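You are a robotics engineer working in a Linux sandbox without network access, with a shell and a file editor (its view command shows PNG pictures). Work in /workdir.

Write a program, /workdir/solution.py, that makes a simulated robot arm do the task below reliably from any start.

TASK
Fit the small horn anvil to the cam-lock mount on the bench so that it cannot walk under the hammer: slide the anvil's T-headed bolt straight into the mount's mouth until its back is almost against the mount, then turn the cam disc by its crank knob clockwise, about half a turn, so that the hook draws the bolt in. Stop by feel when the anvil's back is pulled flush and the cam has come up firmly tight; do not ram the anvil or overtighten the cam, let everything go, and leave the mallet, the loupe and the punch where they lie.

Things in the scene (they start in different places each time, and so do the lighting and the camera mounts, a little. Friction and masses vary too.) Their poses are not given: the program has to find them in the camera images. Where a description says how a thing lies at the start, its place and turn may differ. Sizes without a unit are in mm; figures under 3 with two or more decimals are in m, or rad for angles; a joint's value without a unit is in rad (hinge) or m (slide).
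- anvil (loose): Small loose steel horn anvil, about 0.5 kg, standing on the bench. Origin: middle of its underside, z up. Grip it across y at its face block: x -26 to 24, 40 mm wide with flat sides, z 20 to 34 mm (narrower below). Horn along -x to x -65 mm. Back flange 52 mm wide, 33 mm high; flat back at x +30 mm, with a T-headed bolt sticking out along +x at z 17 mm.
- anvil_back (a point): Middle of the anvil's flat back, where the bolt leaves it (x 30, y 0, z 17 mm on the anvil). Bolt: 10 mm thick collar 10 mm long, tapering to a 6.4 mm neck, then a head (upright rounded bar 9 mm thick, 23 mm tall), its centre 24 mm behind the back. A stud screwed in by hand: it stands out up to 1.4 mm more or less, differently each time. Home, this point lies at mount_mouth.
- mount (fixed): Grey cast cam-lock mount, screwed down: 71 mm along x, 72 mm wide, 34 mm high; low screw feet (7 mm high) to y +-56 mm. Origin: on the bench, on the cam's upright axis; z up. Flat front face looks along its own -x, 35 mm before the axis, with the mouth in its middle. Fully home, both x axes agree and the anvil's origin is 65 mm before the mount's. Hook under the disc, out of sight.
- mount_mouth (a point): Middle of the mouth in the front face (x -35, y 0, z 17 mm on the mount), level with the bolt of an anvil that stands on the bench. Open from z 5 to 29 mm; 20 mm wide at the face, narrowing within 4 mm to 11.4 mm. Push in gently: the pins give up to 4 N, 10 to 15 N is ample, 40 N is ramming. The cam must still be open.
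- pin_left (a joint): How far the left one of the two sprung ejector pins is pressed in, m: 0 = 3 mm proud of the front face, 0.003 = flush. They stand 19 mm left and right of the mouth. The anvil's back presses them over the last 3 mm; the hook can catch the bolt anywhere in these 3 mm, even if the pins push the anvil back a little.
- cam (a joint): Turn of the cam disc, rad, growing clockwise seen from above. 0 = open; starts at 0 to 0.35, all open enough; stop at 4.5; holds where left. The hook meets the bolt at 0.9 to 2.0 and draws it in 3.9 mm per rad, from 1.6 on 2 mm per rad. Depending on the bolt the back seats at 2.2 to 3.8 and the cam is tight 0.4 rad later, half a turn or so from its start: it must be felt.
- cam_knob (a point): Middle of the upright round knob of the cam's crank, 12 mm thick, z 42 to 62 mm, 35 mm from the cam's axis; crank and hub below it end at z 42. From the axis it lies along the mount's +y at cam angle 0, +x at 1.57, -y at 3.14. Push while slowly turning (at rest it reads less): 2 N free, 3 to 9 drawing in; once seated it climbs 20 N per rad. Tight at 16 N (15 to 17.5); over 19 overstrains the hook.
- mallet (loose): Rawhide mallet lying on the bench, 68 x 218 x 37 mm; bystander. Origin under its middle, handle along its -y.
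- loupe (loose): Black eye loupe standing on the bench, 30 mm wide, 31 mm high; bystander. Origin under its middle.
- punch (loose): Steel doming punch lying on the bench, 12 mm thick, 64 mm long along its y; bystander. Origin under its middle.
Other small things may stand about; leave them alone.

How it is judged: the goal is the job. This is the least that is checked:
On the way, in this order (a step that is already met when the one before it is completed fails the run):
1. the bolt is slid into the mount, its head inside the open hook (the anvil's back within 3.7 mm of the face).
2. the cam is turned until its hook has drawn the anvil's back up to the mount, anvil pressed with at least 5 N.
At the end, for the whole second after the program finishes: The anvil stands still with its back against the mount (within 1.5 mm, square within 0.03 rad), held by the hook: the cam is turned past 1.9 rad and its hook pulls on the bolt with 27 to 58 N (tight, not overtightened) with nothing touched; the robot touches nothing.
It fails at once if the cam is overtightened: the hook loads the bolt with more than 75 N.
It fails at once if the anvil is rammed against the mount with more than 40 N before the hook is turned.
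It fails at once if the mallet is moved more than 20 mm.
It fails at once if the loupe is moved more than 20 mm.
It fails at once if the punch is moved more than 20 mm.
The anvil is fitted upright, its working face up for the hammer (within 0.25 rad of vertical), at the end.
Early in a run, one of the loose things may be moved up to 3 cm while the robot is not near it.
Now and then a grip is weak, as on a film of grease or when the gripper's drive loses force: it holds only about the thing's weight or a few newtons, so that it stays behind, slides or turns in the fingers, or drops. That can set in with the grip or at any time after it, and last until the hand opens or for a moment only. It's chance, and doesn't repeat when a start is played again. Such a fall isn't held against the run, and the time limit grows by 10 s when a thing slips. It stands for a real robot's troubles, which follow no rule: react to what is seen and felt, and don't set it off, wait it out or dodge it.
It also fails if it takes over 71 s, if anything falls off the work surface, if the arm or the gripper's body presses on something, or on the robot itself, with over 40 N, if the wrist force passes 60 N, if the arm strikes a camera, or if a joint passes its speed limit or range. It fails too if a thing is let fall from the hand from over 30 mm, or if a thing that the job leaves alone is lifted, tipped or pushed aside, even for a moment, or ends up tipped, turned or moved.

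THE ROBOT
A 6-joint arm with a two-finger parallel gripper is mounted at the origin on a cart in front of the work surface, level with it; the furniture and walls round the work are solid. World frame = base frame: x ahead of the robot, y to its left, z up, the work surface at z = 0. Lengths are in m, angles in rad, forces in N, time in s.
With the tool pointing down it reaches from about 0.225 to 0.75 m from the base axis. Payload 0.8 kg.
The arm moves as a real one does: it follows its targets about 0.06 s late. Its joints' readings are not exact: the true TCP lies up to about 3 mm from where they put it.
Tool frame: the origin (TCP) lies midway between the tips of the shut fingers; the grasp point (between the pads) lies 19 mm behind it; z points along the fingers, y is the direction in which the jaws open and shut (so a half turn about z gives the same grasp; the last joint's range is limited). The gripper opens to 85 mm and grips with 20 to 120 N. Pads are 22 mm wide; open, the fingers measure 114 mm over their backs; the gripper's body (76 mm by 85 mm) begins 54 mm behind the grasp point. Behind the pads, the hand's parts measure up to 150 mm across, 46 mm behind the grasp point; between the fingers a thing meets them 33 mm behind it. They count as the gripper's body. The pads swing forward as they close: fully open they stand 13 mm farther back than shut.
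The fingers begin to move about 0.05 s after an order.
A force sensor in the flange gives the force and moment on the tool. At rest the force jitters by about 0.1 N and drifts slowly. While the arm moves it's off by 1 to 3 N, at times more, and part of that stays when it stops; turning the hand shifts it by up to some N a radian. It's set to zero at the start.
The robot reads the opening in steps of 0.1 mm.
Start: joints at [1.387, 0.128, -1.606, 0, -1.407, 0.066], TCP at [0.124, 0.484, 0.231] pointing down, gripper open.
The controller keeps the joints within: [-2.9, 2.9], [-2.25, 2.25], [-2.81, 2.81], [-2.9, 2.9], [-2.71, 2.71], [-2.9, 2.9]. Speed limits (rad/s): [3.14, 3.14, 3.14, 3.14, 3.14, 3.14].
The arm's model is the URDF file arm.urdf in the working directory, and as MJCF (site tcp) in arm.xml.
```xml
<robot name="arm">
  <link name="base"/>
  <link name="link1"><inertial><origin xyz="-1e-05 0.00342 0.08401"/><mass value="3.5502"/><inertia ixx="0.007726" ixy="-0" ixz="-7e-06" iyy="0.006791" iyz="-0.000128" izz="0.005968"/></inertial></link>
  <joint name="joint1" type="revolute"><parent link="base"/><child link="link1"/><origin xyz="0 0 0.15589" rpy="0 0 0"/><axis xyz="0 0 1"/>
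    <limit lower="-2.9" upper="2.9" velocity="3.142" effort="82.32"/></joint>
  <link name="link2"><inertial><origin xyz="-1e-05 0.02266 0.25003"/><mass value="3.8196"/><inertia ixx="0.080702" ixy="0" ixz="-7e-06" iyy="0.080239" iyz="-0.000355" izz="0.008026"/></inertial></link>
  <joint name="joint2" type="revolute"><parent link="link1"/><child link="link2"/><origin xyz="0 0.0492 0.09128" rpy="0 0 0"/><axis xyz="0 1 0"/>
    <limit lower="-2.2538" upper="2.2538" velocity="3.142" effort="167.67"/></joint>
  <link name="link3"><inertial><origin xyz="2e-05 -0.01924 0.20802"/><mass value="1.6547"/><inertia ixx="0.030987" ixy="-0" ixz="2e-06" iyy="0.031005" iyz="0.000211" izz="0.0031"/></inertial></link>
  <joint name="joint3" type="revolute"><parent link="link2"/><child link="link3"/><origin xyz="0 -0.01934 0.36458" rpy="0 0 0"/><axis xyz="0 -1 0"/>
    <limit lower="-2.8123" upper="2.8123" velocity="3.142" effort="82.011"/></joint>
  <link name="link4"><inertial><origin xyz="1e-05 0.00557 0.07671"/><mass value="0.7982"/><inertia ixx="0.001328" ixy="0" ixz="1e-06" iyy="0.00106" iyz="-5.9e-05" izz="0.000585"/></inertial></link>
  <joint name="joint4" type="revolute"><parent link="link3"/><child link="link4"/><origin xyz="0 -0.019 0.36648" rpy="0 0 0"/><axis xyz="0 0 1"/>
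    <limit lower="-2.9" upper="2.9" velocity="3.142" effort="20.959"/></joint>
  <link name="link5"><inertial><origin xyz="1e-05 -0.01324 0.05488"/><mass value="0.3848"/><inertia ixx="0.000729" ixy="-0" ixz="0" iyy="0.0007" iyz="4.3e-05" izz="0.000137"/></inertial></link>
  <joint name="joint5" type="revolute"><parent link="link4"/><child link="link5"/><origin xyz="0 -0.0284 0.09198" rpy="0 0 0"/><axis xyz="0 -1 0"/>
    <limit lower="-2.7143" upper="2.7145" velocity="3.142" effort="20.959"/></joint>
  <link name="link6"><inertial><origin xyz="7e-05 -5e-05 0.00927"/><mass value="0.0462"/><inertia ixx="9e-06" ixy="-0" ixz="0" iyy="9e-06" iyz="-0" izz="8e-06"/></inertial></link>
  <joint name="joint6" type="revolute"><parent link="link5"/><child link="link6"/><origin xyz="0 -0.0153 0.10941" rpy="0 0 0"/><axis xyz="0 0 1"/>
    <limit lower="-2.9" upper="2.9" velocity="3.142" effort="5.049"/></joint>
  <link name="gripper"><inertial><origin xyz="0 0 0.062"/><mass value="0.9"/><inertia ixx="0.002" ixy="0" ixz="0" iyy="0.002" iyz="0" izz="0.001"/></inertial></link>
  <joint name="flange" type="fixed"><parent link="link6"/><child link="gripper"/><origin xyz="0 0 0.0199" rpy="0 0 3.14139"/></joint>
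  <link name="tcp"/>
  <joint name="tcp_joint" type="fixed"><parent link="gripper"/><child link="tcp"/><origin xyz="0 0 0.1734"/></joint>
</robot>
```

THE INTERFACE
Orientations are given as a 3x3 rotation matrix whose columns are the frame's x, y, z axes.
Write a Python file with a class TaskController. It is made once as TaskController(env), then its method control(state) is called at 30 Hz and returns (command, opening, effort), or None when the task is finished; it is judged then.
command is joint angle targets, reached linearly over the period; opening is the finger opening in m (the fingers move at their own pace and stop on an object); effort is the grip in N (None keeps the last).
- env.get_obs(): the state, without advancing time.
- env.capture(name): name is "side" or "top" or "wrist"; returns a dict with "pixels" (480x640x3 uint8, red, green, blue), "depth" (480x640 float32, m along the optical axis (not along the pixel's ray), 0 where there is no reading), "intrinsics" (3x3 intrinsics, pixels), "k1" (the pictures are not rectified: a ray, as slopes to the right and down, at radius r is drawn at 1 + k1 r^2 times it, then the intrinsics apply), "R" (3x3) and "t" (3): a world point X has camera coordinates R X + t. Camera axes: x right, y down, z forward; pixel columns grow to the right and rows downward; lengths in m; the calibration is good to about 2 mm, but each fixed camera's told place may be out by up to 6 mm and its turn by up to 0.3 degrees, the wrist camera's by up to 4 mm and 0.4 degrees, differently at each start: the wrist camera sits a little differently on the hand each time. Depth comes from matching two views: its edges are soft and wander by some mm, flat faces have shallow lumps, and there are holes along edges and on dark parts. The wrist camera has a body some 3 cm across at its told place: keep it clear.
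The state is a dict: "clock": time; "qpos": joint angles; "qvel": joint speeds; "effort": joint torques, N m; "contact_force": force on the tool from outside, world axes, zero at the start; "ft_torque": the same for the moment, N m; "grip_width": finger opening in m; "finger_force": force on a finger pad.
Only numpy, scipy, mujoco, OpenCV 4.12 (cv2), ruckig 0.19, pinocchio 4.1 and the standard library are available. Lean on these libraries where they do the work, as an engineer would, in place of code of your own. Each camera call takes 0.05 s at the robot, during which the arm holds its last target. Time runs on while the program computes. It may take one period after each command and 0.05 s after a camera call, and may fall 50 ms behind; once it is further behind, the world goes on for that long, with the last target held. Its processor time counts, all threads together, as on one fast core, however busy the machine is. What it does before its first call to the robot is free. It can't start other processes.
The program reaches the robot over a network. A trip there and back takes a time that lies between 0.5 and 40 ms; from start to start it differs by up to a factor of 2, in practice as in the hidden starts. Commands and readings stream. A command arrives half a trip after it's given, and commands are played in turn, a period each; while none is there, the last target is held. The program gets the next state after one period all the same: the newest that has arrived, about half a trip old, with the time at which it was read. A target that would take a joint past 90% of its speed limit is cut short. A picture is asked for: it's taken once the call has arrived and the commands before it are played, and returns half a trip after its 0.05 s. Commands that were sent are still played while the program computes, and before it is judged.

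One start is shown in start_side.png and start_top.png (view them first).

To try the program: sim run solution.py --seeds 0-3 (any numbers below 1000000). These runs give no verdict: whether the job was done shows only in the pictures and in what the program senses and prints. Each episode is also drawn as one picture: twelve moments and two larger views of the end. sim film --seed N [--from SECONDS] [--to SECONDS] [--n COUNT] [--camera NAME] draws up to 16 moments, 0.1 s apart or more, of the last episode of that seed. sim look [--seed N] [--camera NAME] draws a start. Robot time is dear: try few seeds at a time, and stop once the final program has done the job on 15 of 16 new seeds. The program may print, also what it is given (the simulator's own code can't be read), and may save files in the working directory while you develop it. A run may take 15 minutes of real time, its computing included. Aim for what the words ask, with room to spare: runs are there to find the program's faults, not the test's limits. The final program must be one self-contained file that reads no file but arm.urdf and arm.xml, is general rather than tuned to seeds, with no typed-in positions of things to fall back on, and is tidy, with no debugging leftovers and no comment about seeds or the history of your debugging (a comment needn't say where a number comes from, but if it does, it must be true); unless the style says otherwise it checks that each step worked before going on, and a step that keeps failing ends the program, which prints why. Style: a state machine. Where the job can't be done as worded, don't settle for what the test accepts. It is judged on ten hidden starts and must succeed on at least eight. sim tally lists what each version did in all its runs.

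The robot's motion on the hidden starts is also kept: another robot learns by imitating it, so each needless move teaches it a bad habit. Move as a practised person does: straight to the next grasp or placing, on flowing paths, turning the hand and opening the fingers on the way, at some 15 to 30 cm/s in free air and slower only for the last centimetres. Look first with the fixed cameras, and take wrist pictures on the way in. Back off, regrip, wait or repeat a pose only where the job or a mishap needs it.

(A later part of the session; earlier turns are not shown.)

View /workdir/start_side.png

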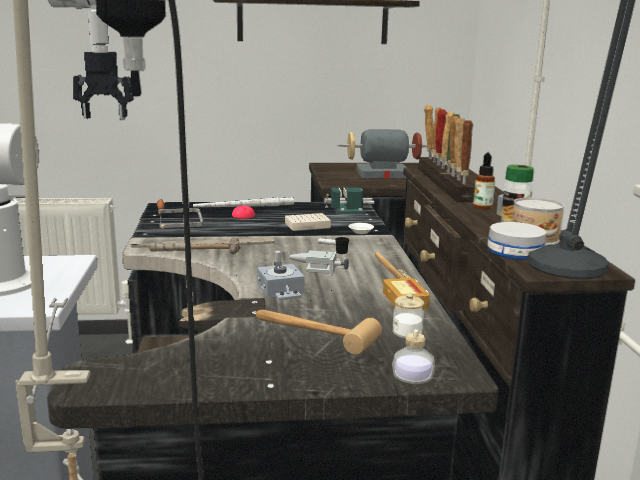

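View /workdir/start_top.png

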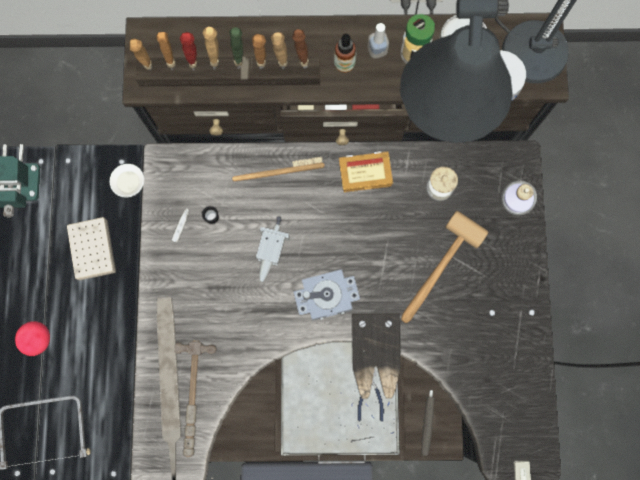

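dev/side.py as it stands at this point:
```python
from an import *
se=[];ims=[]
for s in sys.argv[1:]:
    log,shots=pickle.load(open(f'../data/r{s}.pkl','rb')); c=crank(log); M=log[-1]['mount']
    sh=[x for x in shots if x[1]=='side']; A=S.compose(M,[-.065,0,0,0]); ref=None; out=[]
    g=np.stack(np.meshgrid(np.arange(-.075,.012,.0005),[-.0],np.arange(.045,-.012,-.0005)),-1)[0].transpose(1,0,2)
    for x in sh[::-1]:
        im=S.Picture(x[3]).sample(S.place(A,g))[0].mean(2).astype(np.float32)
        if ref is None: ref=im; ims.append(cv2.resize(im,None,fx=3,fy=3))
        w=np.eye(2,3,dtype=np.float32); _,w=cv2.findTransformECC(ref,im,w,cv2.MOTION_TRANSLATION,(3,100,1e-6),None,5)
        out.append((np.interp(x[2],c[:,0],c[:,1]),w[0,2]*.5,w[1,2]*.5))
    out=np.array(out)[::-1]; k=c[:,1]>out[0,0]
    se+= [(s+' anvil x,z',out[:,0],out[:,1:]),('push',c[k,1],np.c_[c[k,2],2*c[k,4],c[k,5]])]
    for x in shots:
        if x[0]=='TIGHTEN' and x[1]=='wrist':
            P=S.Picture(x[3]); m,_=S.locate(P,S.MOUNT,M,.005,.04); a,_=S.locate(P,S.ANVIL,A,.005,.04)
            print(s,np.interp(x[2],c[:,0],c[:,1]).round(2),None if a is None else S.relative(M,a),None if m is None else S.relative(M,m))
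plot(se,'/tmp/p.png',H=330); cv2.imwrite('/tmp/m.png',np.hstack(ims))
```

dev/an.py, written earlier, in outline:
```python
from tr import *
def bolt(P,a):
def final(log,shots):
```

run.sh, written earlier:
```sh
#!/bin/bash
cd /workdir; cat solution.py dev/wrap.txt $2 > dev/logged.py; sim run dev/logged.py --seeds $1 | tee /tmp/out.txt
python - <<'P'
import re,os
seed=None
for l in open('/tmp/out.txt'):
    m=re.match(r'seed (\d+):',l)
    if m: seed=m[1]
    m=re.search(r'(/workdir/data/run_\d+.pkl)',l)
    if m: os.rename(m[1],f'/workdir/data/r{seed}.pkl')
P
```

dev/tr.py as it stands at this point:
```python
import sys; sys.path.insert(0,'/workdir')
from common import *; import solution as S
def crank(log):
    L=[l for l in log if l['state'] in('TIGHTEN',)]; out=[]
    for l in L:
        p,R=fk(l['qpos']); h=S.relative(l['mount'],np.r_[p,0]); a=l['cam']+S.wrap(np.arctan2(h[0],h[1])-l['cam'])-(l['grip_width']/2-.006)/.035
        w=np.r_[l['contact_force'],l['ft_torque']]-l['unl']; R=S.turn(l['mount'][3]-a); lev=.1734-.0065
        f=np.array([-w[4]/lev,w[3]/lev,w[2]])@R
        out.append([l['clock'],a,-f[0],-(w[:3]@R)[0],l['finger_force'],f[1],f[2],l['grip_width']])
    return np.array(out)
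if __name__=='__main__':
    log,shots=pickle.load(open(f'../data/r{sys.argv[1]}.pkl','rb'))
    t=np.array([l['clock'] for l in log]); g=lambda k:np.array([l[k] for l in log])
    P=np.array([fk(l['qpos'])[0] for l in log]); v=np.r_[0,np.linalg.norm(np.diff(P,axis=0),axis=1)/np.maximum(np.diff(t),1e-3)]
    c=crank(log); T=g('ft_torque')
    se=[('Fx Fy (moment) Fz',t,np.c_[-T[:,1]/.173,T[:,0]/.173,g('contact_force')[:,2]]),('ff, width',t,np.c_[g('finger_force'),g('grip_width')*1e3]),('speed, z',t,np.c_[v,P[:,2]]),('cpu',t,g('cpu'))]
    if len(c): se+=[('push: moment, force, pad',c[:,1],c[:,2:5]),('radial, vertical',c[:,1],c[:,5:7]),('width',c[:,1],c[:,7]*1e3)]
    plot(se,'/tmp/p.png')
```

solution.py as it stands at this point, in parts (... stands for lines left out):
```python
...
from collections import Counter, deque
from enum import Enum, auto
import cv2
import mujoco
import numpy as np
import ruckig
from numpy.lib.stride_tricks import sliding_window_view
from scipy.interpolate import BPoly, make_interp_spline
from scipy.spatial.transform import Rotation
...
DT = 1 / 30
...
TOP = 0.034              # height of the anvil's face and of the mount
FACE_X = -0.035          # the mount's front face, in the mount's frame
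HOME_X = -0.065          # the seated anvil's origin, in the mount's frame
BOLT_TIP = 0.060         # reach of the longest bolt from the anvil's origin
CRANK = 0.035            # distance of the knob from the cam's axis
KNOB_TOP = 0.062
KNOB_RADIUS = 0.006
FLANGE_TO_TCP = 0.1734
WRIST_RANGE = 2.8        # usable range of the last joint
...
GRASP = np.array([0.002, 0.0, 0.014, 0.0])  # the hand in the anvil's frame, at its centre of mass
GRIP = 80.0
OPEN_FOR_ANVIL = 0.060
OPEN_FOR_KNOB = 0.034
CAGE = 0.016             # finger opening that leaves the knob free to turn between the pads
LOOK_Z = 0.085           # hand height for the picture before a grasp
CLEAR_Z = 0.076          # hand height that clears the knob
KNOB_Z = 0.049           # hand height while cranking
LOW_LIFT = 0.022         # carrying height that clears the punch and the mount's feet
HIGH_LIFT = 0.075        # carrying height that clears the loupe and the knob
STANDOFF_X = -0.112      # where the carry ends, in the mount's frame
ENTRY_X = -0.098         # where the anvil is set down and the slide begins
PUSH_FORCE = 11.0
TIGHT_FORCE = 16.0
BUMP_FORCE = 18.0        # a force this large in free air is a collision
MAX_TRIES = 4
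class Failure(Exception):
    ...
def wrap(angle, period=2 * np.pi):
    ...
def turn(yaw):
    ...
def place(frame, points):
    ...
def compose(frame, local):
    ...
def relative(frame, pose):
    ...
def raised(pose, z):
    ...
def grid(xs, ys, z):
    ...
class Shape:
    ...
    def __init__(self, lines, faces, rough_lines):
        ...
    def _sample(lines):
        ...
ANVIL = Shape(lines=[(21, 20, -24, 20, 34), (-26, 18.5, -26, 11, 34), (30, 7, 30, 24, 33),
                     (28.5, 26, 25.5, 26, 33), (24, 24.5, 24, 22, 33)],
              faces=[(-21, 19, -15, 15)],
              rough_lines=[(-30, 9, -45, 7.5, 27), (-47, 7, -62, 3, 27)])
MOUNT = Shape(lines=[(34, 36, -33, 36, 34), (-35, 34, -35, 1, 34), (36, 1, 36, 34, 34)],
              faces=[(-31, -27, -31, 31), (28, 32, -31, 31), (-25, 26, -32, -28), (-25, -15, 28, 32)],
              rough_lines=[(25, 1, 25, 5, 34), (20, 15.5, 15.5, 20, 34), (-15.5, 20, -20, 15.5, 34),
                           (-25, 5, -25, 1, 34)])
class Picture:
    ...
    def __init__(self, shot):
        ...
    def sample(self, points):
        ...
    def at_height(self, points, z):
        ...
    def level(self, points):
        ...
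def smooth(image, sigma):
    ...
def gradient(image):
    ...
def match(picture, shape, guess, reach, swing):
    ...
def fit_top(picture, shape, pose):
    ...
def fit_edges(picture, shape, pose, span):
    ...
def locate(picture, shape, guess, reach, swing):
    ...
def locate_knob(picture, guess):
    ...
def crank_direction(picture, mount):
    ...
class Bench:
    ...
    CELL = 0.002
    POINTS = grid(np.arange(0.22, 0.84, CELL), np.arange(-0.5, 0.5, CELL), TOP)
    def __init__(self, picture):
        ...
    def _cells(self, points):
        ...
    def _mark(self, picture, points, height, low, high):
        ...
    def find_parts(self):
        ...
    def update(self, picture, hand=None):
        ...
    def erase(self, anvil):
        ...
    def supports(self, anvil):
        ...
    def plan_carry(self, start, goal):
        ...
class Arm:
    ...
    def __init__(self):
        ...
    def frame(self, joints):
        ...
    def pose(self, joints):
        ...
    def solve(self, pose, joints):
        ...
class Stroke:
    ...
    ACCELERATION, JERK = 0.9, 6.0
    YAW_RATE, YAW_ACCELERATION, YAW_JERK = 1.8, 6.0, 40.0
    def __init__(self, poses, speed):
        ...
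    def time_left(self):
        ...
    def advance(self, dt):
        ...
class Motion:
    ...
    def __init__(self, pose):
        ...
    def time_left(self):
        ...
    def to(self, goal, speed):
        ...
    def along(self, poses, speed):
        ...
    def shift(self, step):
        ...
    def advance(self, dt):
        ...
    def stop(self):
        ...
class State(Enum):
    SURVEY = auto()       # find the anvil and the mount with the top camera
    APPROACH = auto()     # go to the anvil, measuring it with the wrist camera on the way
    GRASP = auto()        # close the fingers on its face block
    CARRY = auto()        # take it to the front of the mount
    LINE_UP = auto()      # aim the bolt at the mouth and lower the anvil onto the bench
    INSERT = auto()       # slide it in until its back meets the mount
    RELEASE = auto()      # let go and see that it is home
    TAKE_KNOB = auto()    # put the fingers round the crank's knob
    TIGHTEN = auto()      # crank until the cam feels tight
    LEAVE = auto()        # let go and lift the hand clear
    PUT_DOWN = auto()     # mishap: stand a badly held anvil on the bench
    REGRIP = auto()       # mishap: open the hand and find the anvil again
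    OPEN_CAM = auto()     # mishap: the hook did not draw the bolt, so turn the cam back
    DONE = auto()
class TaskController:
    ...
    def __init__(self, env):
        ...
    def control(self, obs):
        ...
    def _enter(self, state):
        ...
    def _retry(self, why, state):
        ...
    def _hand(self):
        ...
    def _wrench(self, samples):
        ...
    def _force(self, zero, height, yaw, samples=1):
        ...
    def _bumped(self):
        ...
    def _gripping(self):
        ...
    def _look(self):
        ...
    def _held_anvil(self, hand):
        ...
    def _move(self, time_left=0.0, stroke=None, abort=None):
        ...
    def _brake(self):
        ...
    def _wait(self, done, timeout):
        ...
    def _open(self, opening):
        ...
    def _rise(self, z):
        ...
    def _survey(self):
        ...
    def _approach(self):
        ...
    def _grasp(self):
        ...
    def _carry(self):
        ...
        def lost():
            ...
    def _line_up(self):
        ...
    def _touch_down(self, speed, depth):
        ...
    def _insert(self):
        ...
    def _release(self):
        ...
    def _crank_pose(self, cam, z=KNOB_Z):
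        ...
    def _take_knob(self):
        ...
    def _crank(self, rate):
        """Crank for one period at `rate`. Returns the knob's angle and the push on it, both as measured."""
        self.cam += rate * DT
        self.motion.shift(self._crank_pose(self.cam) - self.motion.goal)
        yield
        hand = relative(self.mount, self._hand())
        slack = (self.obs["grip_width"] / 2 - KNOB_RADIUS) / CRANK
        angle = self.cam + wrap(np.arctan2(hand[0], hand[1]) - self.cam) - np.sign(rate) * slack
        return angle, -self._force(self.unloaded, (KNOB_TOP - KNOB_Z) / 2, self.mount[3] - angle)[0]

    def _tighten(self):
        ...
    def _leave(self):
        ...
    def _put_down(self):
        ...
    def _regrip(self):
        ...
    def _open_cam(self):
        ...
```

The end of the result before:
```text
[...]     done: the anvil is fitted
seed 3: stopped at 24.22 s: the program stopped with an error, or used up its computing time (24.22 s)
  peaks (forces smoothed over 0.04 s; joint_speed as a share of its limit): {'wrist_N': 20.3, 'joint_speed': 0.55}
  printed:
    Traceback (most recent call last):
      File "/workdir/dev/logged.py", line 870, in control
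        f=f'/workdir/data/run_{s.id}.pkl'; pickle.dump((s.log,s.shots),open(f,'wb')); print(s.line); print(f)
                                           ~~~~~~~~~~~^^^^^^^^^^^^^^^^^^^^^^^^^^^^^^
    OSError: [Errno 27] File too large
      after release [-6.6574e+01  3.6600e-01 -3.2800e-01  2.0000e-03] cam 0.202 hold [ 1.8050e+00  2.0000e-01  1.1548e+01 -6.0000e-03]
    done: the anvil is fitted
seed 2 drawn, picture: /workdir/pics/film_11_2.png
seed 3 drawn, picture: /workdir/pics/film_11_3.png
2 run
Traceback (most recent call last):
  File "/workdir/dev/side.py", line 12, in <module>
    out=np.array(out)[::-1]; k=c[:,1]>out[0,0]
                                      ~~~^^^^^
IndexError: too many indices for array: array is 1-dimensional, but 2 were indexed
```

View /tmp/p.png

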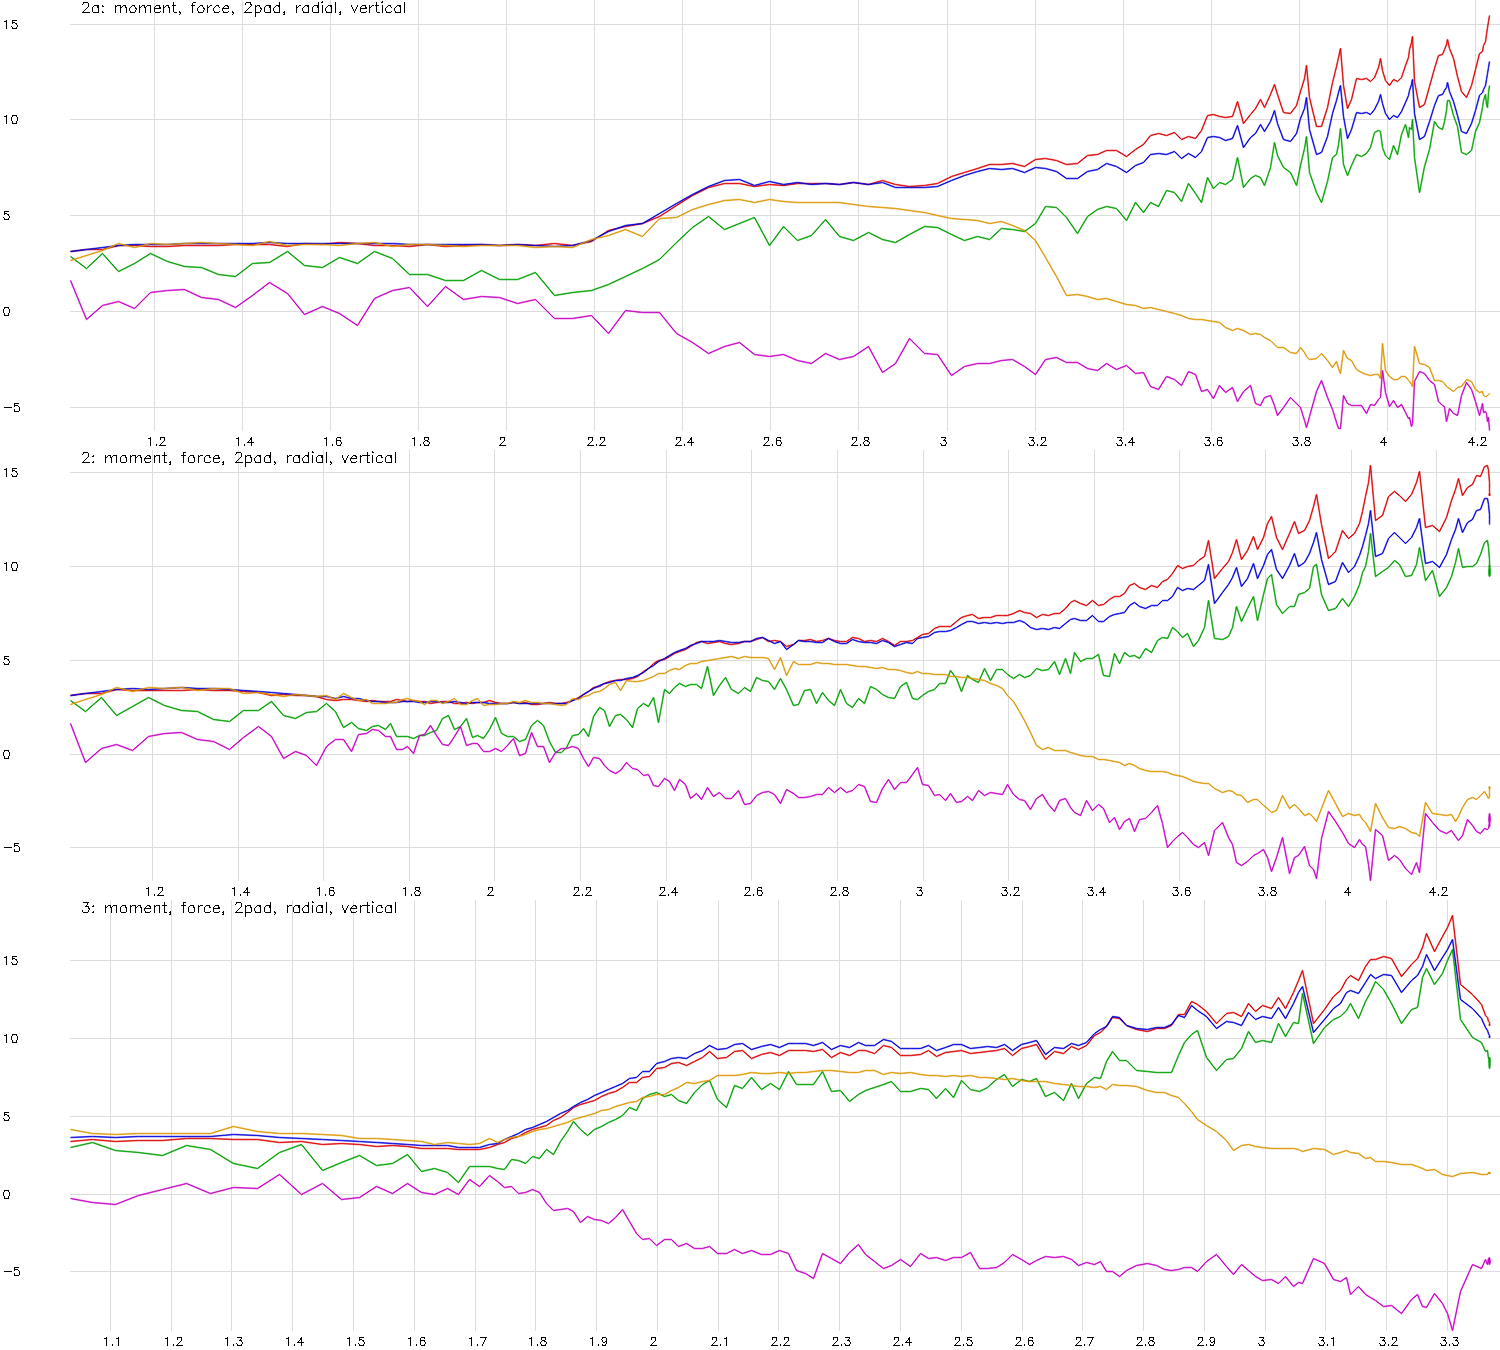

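```bash
cd /workdir/dev; ls -la ../data; python - <<'E'
import pickle,glob,os
for f in glob.glob('../data/run_*.pkl'):
    u=pickle._Unpickler(open(f,'rb'))
    try: u.load()
    except Exception as e: pass
    objs=list(u.memo.values())
    log=[o for o in objs if isinstance(o,list) and len(o)>100 and isinstance(o[0],dict)][0]
    shots=[o for o in objs if isinstance(o,tuple) and len(o)==4 and isinstance(o[3],dict) and isinstance(o[0],str)]
    s=2 if log[-1]['mount'][1]>0 else 3
    print(f,s,len(log),len(shots),shots[-1][2],log[-1]['clock'])
    pickle.dump((log,shots),open(f'../data/r{s}.pkl','wb')); os.remove(f)
E
python side.py 2 3
```

View /tmp/p.png

```text
total 276012
drwxr-xr-x 2 agent agent     4096 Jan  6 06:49 .
drwxr-xr-x 5 agent agent     4096 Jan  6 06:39 ..
-rw-r--r-- 1 agent agent 24250394 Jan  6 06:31 ex_641.pkl
-rw-r--r-- 1 agent agent 19695268 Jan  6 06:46 r2.pkl
-rw-r--r-- 1 agent agent 19644262 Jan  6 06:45 r2a.pkl
-rw-r--r-- 1 agent agent 19695268 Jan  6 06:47 r2b.pkl
-rw-r--r-- 1 agent agent 19648431 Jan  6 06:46 r3.pkl
-rw-r--r-- 1 agent agent 19648431 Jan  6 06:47 r3b.pkl
-rw-r--r-- 1 agent agent 67108864 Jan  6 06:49 run_112334960.pkl
-rw-r--r-- 1 agent agent 67108864 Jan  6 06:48 run_94703360.pkl
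-rw-r--r-- 1 agent agent  6453052 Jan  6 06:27 s0.pkl
-rw-r--r-- 1 agent agent  6453052 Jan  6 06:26 s1.pkl
-rw-r--r-- 1 agent agent  6453052 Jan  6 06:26 s2.pkl
-rw-r--r-- 1 agent agent  6453052 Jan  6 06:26 s3.pkl
../data/run_94703360.pkl 3 647 31 18.975 24.1
../data/run_112334960.pkl 2 686 31 18.8667 25.65
2 2.71 None [ 0.0006 -0.0006 -0.0004  0.0026]
2 2.91 None None
2 3.1 [-0.0644 -0.0006 -0.0004  0.0196] None
3 2.71 None None
3 2.9 [-0.0633 -0.0039  0.0022  0.0092] None
3 3.11 [-0.0629 -0.0024 -0.0006  0.0079] None
[ WARN:0@1.593] global loadsave.cpp:1063 imwrite_ Unsupported depth image for selected encoder is fallbacked to CV_8U.
```

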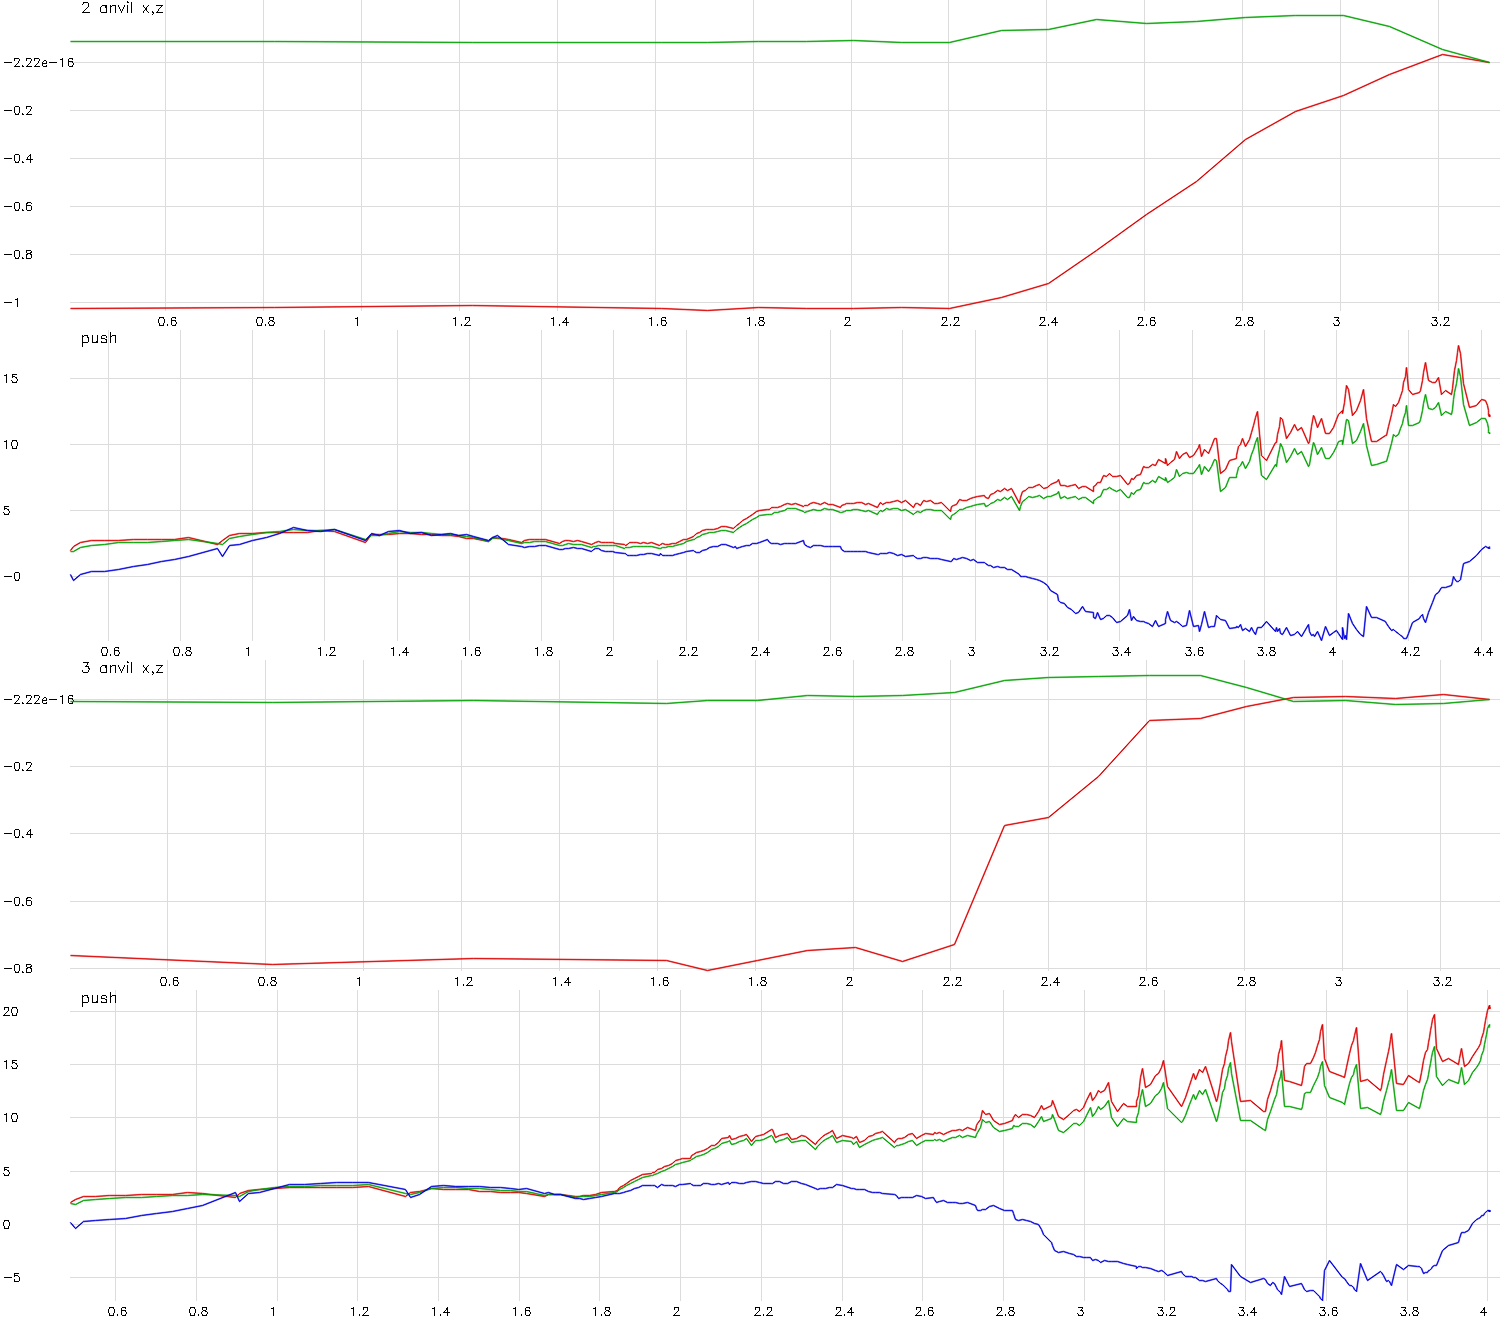

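```bash
cd /workdir/dev; cat > fv.py <<'E'
from an import *
def view(P,M,z=.034,r=.06,res=.00016):
    g=np.arange(-r,r,res); X=S.place(M,S.grid(-g-.02,-g,z)); im=P.sample(X)[0][...,::-1].astype(np.uint8).copy()
    c=(int(r/res),int((r-.02)/res)); 
    for a in np.linspace(0,6.28,60): cv2.circle(im,(int(c[0]+.0252/res*np.cos(a)),int(c[1]+.0252/res*np.sin(a))),1,(0,0,255),-1)
    cv2.drawMarker(im,c,(0,0,255),0,10); return im
ims=[]
for s in ('2b','3b'):
    log,shots=pickle.load(open(f'../data/r{s}.pkl','rb')); M=log[-1]['mount']; row=[]
    for x in ([x for x in shots if x[0]=='RELEASE'][-1],[x for x in shots if x[1]=='wrist'][-1]):
        P=S.Picture(x[3]); m,_=S.locate(P,S.MOUNT,M,.008,.04); row.append(view(P,m))
    ims.append(np.hstack(row))
cv2.imwrite('/tmp/m.png',np.vstack(ims))
se=[]
for s in ('2b','3b','3'):
    log,shots=pickle.load(open(f'../data/r{s}.pkl','rb')); c=crank(log); L=[l for l in log if l['state']=='TIGHTEN']; o=[]
    for l in L:
        p,R=fk(l['qpos']); w=np.r_[l['contact_force'],l['ft_torque']]-l['unl']; f=np.array([-w[4],w[3],0])/.167
        o.append([(np.cross(p-l['mount'][:3],f)[2]+w[5])/.035,w[5]/.035])
    k=c[:,1]>1.5; se.append((s+' push, total torque/r, Mz/r',c[k,0],np.c_[c[k,2],np.array(o)[k],c[k,1]*5]))
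plot(se,'/tmp/p.png',H=400)
E
python fv.py
```

View /tmp/m.png

View /tmp/p.png

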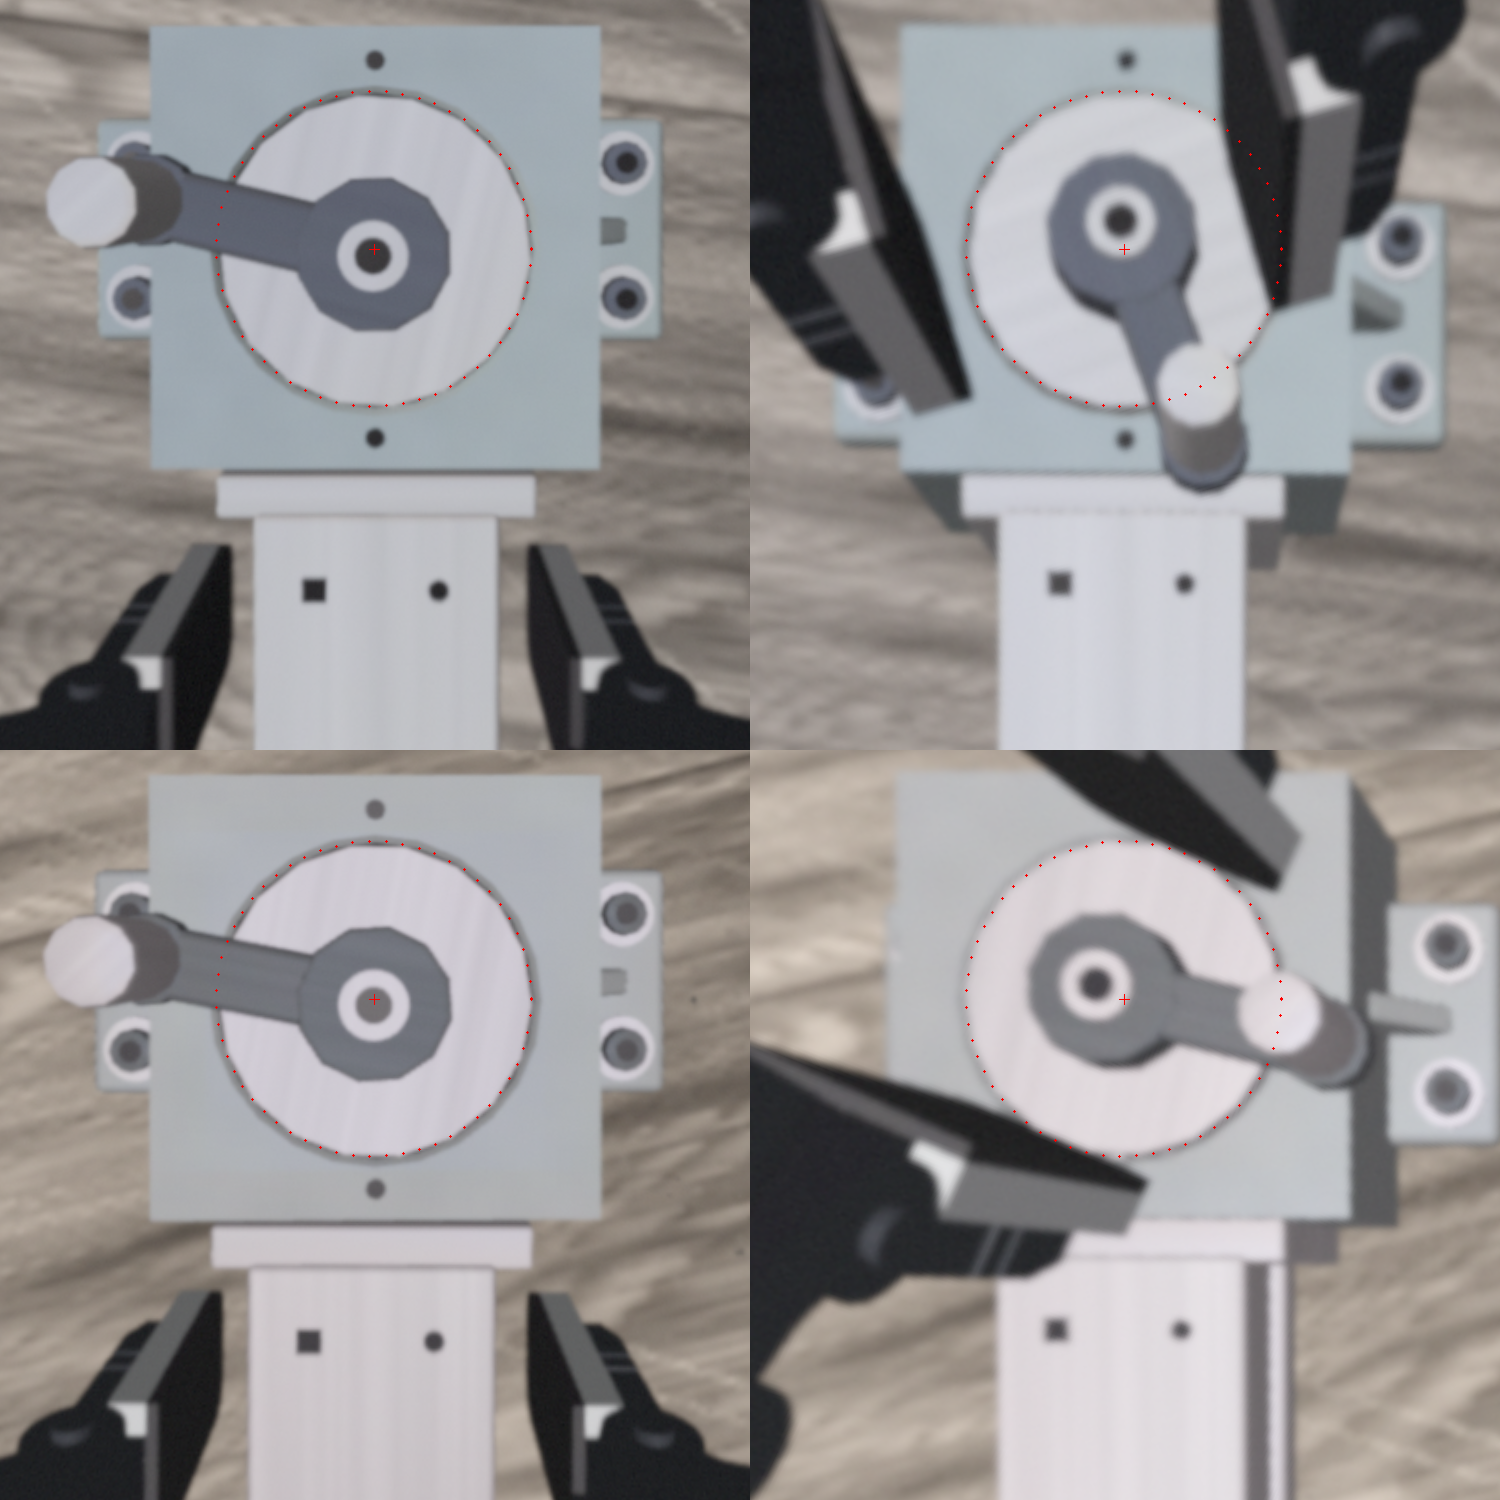

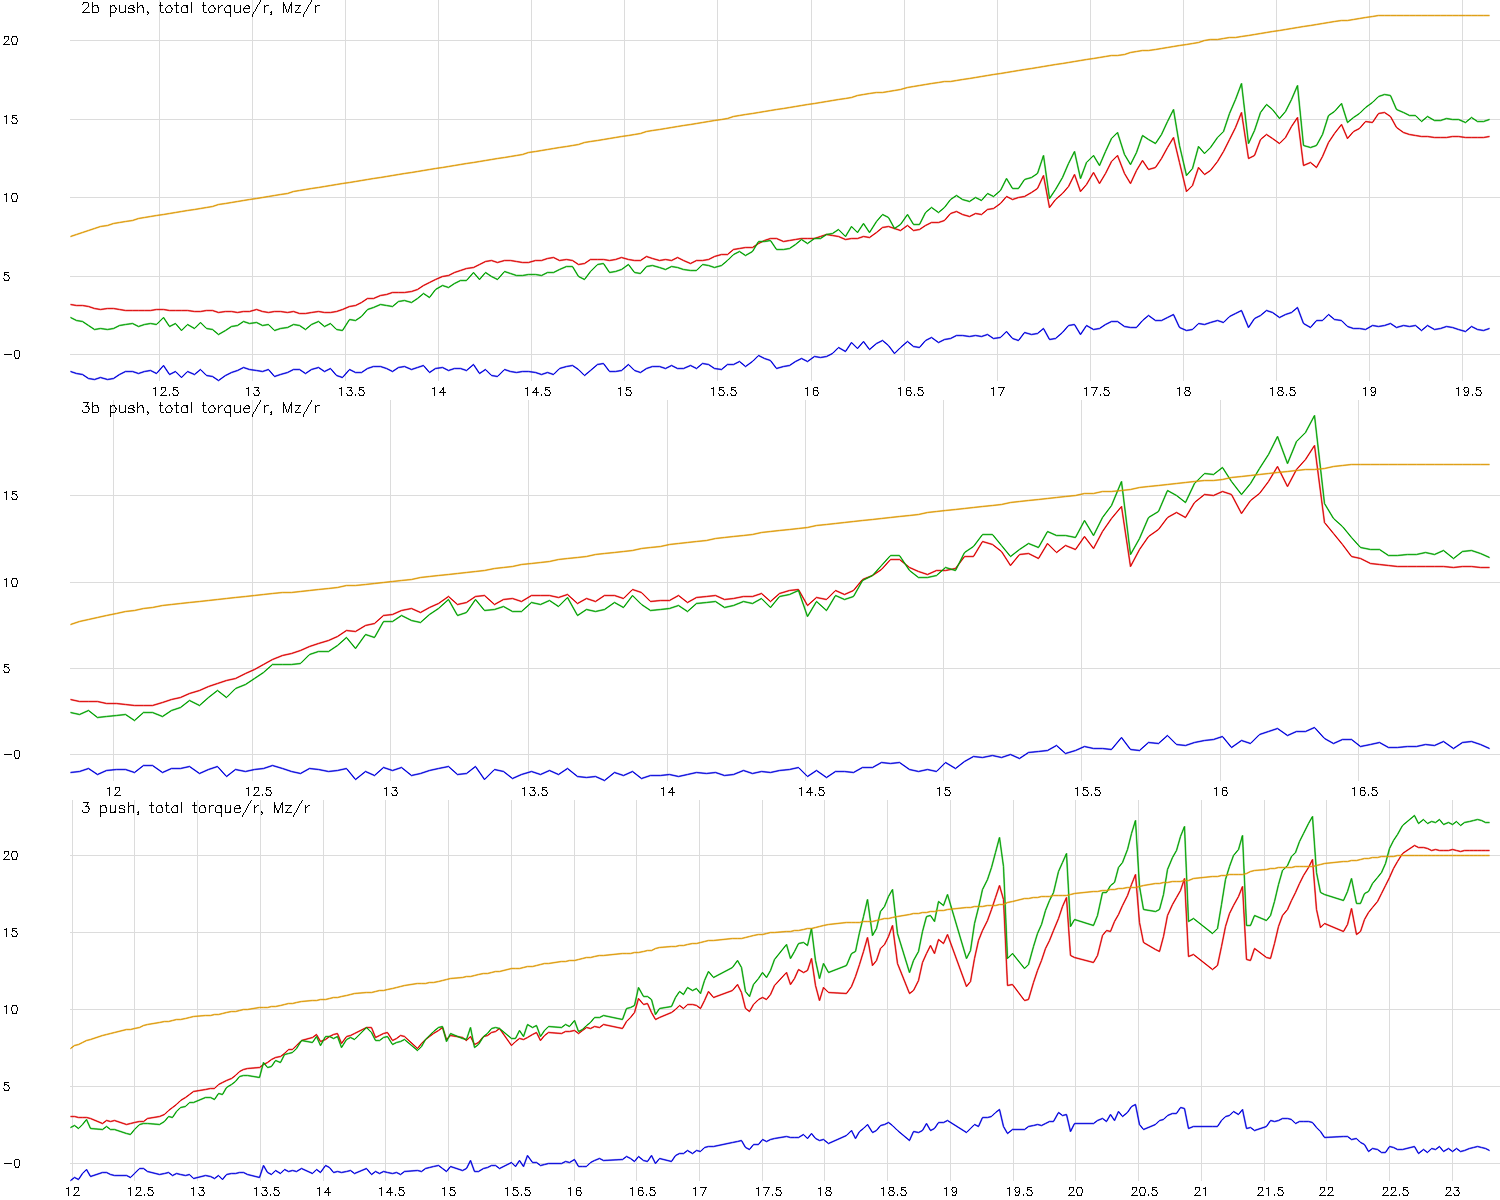

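```bash
cd /workdir; python - <<'E'
s=open('solution.py').read()
s=s.replace('''        return angle, -self._force(self.unloaded, (KNOB_TOP - KNOB_Z) / 2, self.mount[3] - angle)[0]
''','''        force = self._force(self.unloaded, (KNOB_TOP - KNOB_Z) / 2, self.mount[3])
        torque = np.cross(hand[:3], force)[2] + self.wrenches[-1][5] - self.unloaded[5]
        return angle, torque / CRANK
''')
open('solution.py','w').write(s)
s=open('dev/tr.py').read()
s=s.replace("out.append([l['clock'],a,-f[0],","tot=(np.cross(p-l['mount'][:3],[-w[4]/lev,w[3]/lev,0])[2]+w[5])/.035\n        out.append([l['clock'],a,tot,")
open('dev/tr.py','w').write(s)
E
cat > dev/pull.txt <<'E'
def _pulltest(self, tag):
    st=self.state; self.state=State.LEAVE
    yield from self._open(OPEN_FOR_KNOB)
    self.motion.to(raised(self.motion.goal, CLEAR_Z), 0.2); yield from self._move()
    g=compose(self.mount,[HOME_X,0,0,0]); g=raised(compose(g,GRASP),GRASP[2])
    self.motion.to(raised(g,CLEAR_Z),.2); yield from self._move(); self.opening=.056
    self.motion.to(g,.15); yield from self._move()
    for i in range(5): yield
    z=self._wrench(4); self.opening=0
    for i in range(14): yield
    ax=turn(self.mount[3]); rec=[]; X=place(self.mount,grid(np.arange(-.06,-.025,.0001),np.arange(-.016,.016,.0001),TOP))
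    sgn=-1
    for i in range(260):
        f=self._force(z,.013,self.mount[3])
        if i%4==0:
            c=self.env.env.capture('wrist'); f2=self.env.get_obs()['contact_force']-z[:3]
            rec.append((f,f2@ax,sgn,Picture(c).sample(X)[0].mean(2).astype(np.uint8)))
        if f[0]>49 or np.linalg.norm(self.wrenches[-1][:3])>52 or i>130: sgn=1
        if sgn>0 and f[0]<4: break
        self.motion.shift(np.r_[ax@[sgn*(.004 if sgn<0 else .008),.0004*np.clip(f[1],-10,10),.0004*np.clip(f[2],-10,10)]*DT,0]); yield
    self.shots.append(('PULL',tag,self.obs['clock'],rec))
    yield from self._open(.056)
    self.motion.to(raised(self.motion.goal, CLEAR_Z), 0.2); yield from self._move()
    self.state=st
def _tighten(self):
    self.unloaded = self._wrench(6)
    for n,lim in enumerate(LIMITS):
        rate, angle, push = 0.0, self.cam, 0.0
        while push < lim and angle<4.35:
            rate = min(rate + 3.0 * DT, np.interp(angle, [1.2, 1.7], [1.2, 0.4]))
            angle, push = yield from self._crank(rate)
        for i in range(4): angle,_ = yield from self._crank(1e-6)
        yield from _pulltest(self,(lim,angle))
        if n==len(LIMITS)-1 or self.obs['clock']>52: break
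        self.state=State.LEAVE
        self.cam=angle; self.opening=OPEN_FOR_KNOB
        self.motion.to(self._crank_pose(self.cam, CLEAR_Z), 0.2); yield from self._move()
        self.motion.to(self._crank_pose(self.cam), 0.1); yield from self._move(); self.opening=CAGE
        for i in range(8): yield
        self.state=State.TIGHTEN; self.unloaded = self._wrench(3)
    return State.DONE
LIMITS=(12,15.5)
TaskController._tighten=_tighten
E
sed -i 's/^    def capture(s, n):/    def get_obs(s): return s.env.get_obs()\n    def capture(s, n):/' dev/wrap.txt
cp data/r2.pkl data/r2c.pkl; cp data/r3.pkl data/r3c.pkl; dev/run.sh 2-3 dev/pull.txt; cd dev; cat > pull.py <<'E'
from an import *
def cen(im,r0,r1,c0,c1):
    w=im[r0:r1,c0:c1].astype(float); w=np.maximum((np.median(w)+w.min())/2+10-w,0); return r0+(w.sum(1)@np.arange(r1-r0))/w.sum()
se=[]
for s in sys.argv[1:]:
    log,shots=pickle.load(open(f'../data/r{s}.pkl','rb')); c=crank(log); k=c[:,1]>1.2
    se.append((s+' push',c[k,1],c[k,2]))
    for x in shots:
        if x[0]!='PULL': continue
        o=np.array([(f[0],f2[0],(cen(im,260,350,110,210)-(cen(im,10,130,10,110)+cen(im,10,130,210,310))/2)*.1-22.7) for f,f2,sg,im in x[3]])
        se.append((f'{s} {np.round(x[1],2)} gap vs pull',o[:,0],o[:,2])); print(s,x[1],o[o[:,0].argmax()])
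plot(se,'/tmp/p.png',H=min(300,1700//len(se)))
E
python pull.py 2 3
```

View /tmp/p.png

```text
seed 2: ran (49.16 s)
  peaks (forces smoothed over 0.04 s; joint_speed as a share of its limit): {'wrist_N': 35.37, 'joint_speed': 0.55}
  printed:
      after release [-6.6631e+01  4.6000e-01 -6.2800e-01 -4.0000e-03] cam 0.236 hold [ 2.2940e+00 -3.4300e-01  1.3173e+01  4.0000e-03]
     APPROACH@0.0 GRASP@3.3 CARRY@3.5 LINE_UP@5.0 INSERT@6.0 RELEASE@8.3 TAKE_KNOB@8.4 TIGHTEN@10.6 DONE@47.7
    /workdir/data/run_53214227.pkl
seed 3: ran (46.26 s)
  peaks (forces smoothed over 0.04 s; joint_speed as a share of its limit): {'wrist_N': 37.82, 'joint_speed': 0.55}
  printed:
      after release [-6.6574e+01  3.6600e-01 -3.2800e-01  2.0000e-03] cam 0.202 hold [ 1.8050e+00  2.0000e-01  1.1548e+01 -6.0000e-03]
     APPROACH@0.0 GRASP@3.5 CARRY@3.7 LINE_UP@4.8 INSERT@5.8 RELEASE@8.0 TAKE_KNOB@8.1 TIGHTEN@10.3 DONE@44.8
    /workdir/data/run_52866378.pkl
seed 2 drawn, picture: /workdir/pics/film_13_2.png
seed 3 drawn, picture: /workdir/pics/film_13_3.png
2 run
2 (12, np.float64(3.7057896967217454)) [29.7572 28.8274  0.3447]
2 (15.5, np.float64(4.007842528144301)) [34.4525 34.6052  0.2986]
3 (12, np.float64(2.8260323322171854)) [35.314  35.5617  0.9743]
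3 (15.5, np.float64(3.2094477955799627)) [35.8425 37.1214  0.84  ]
```

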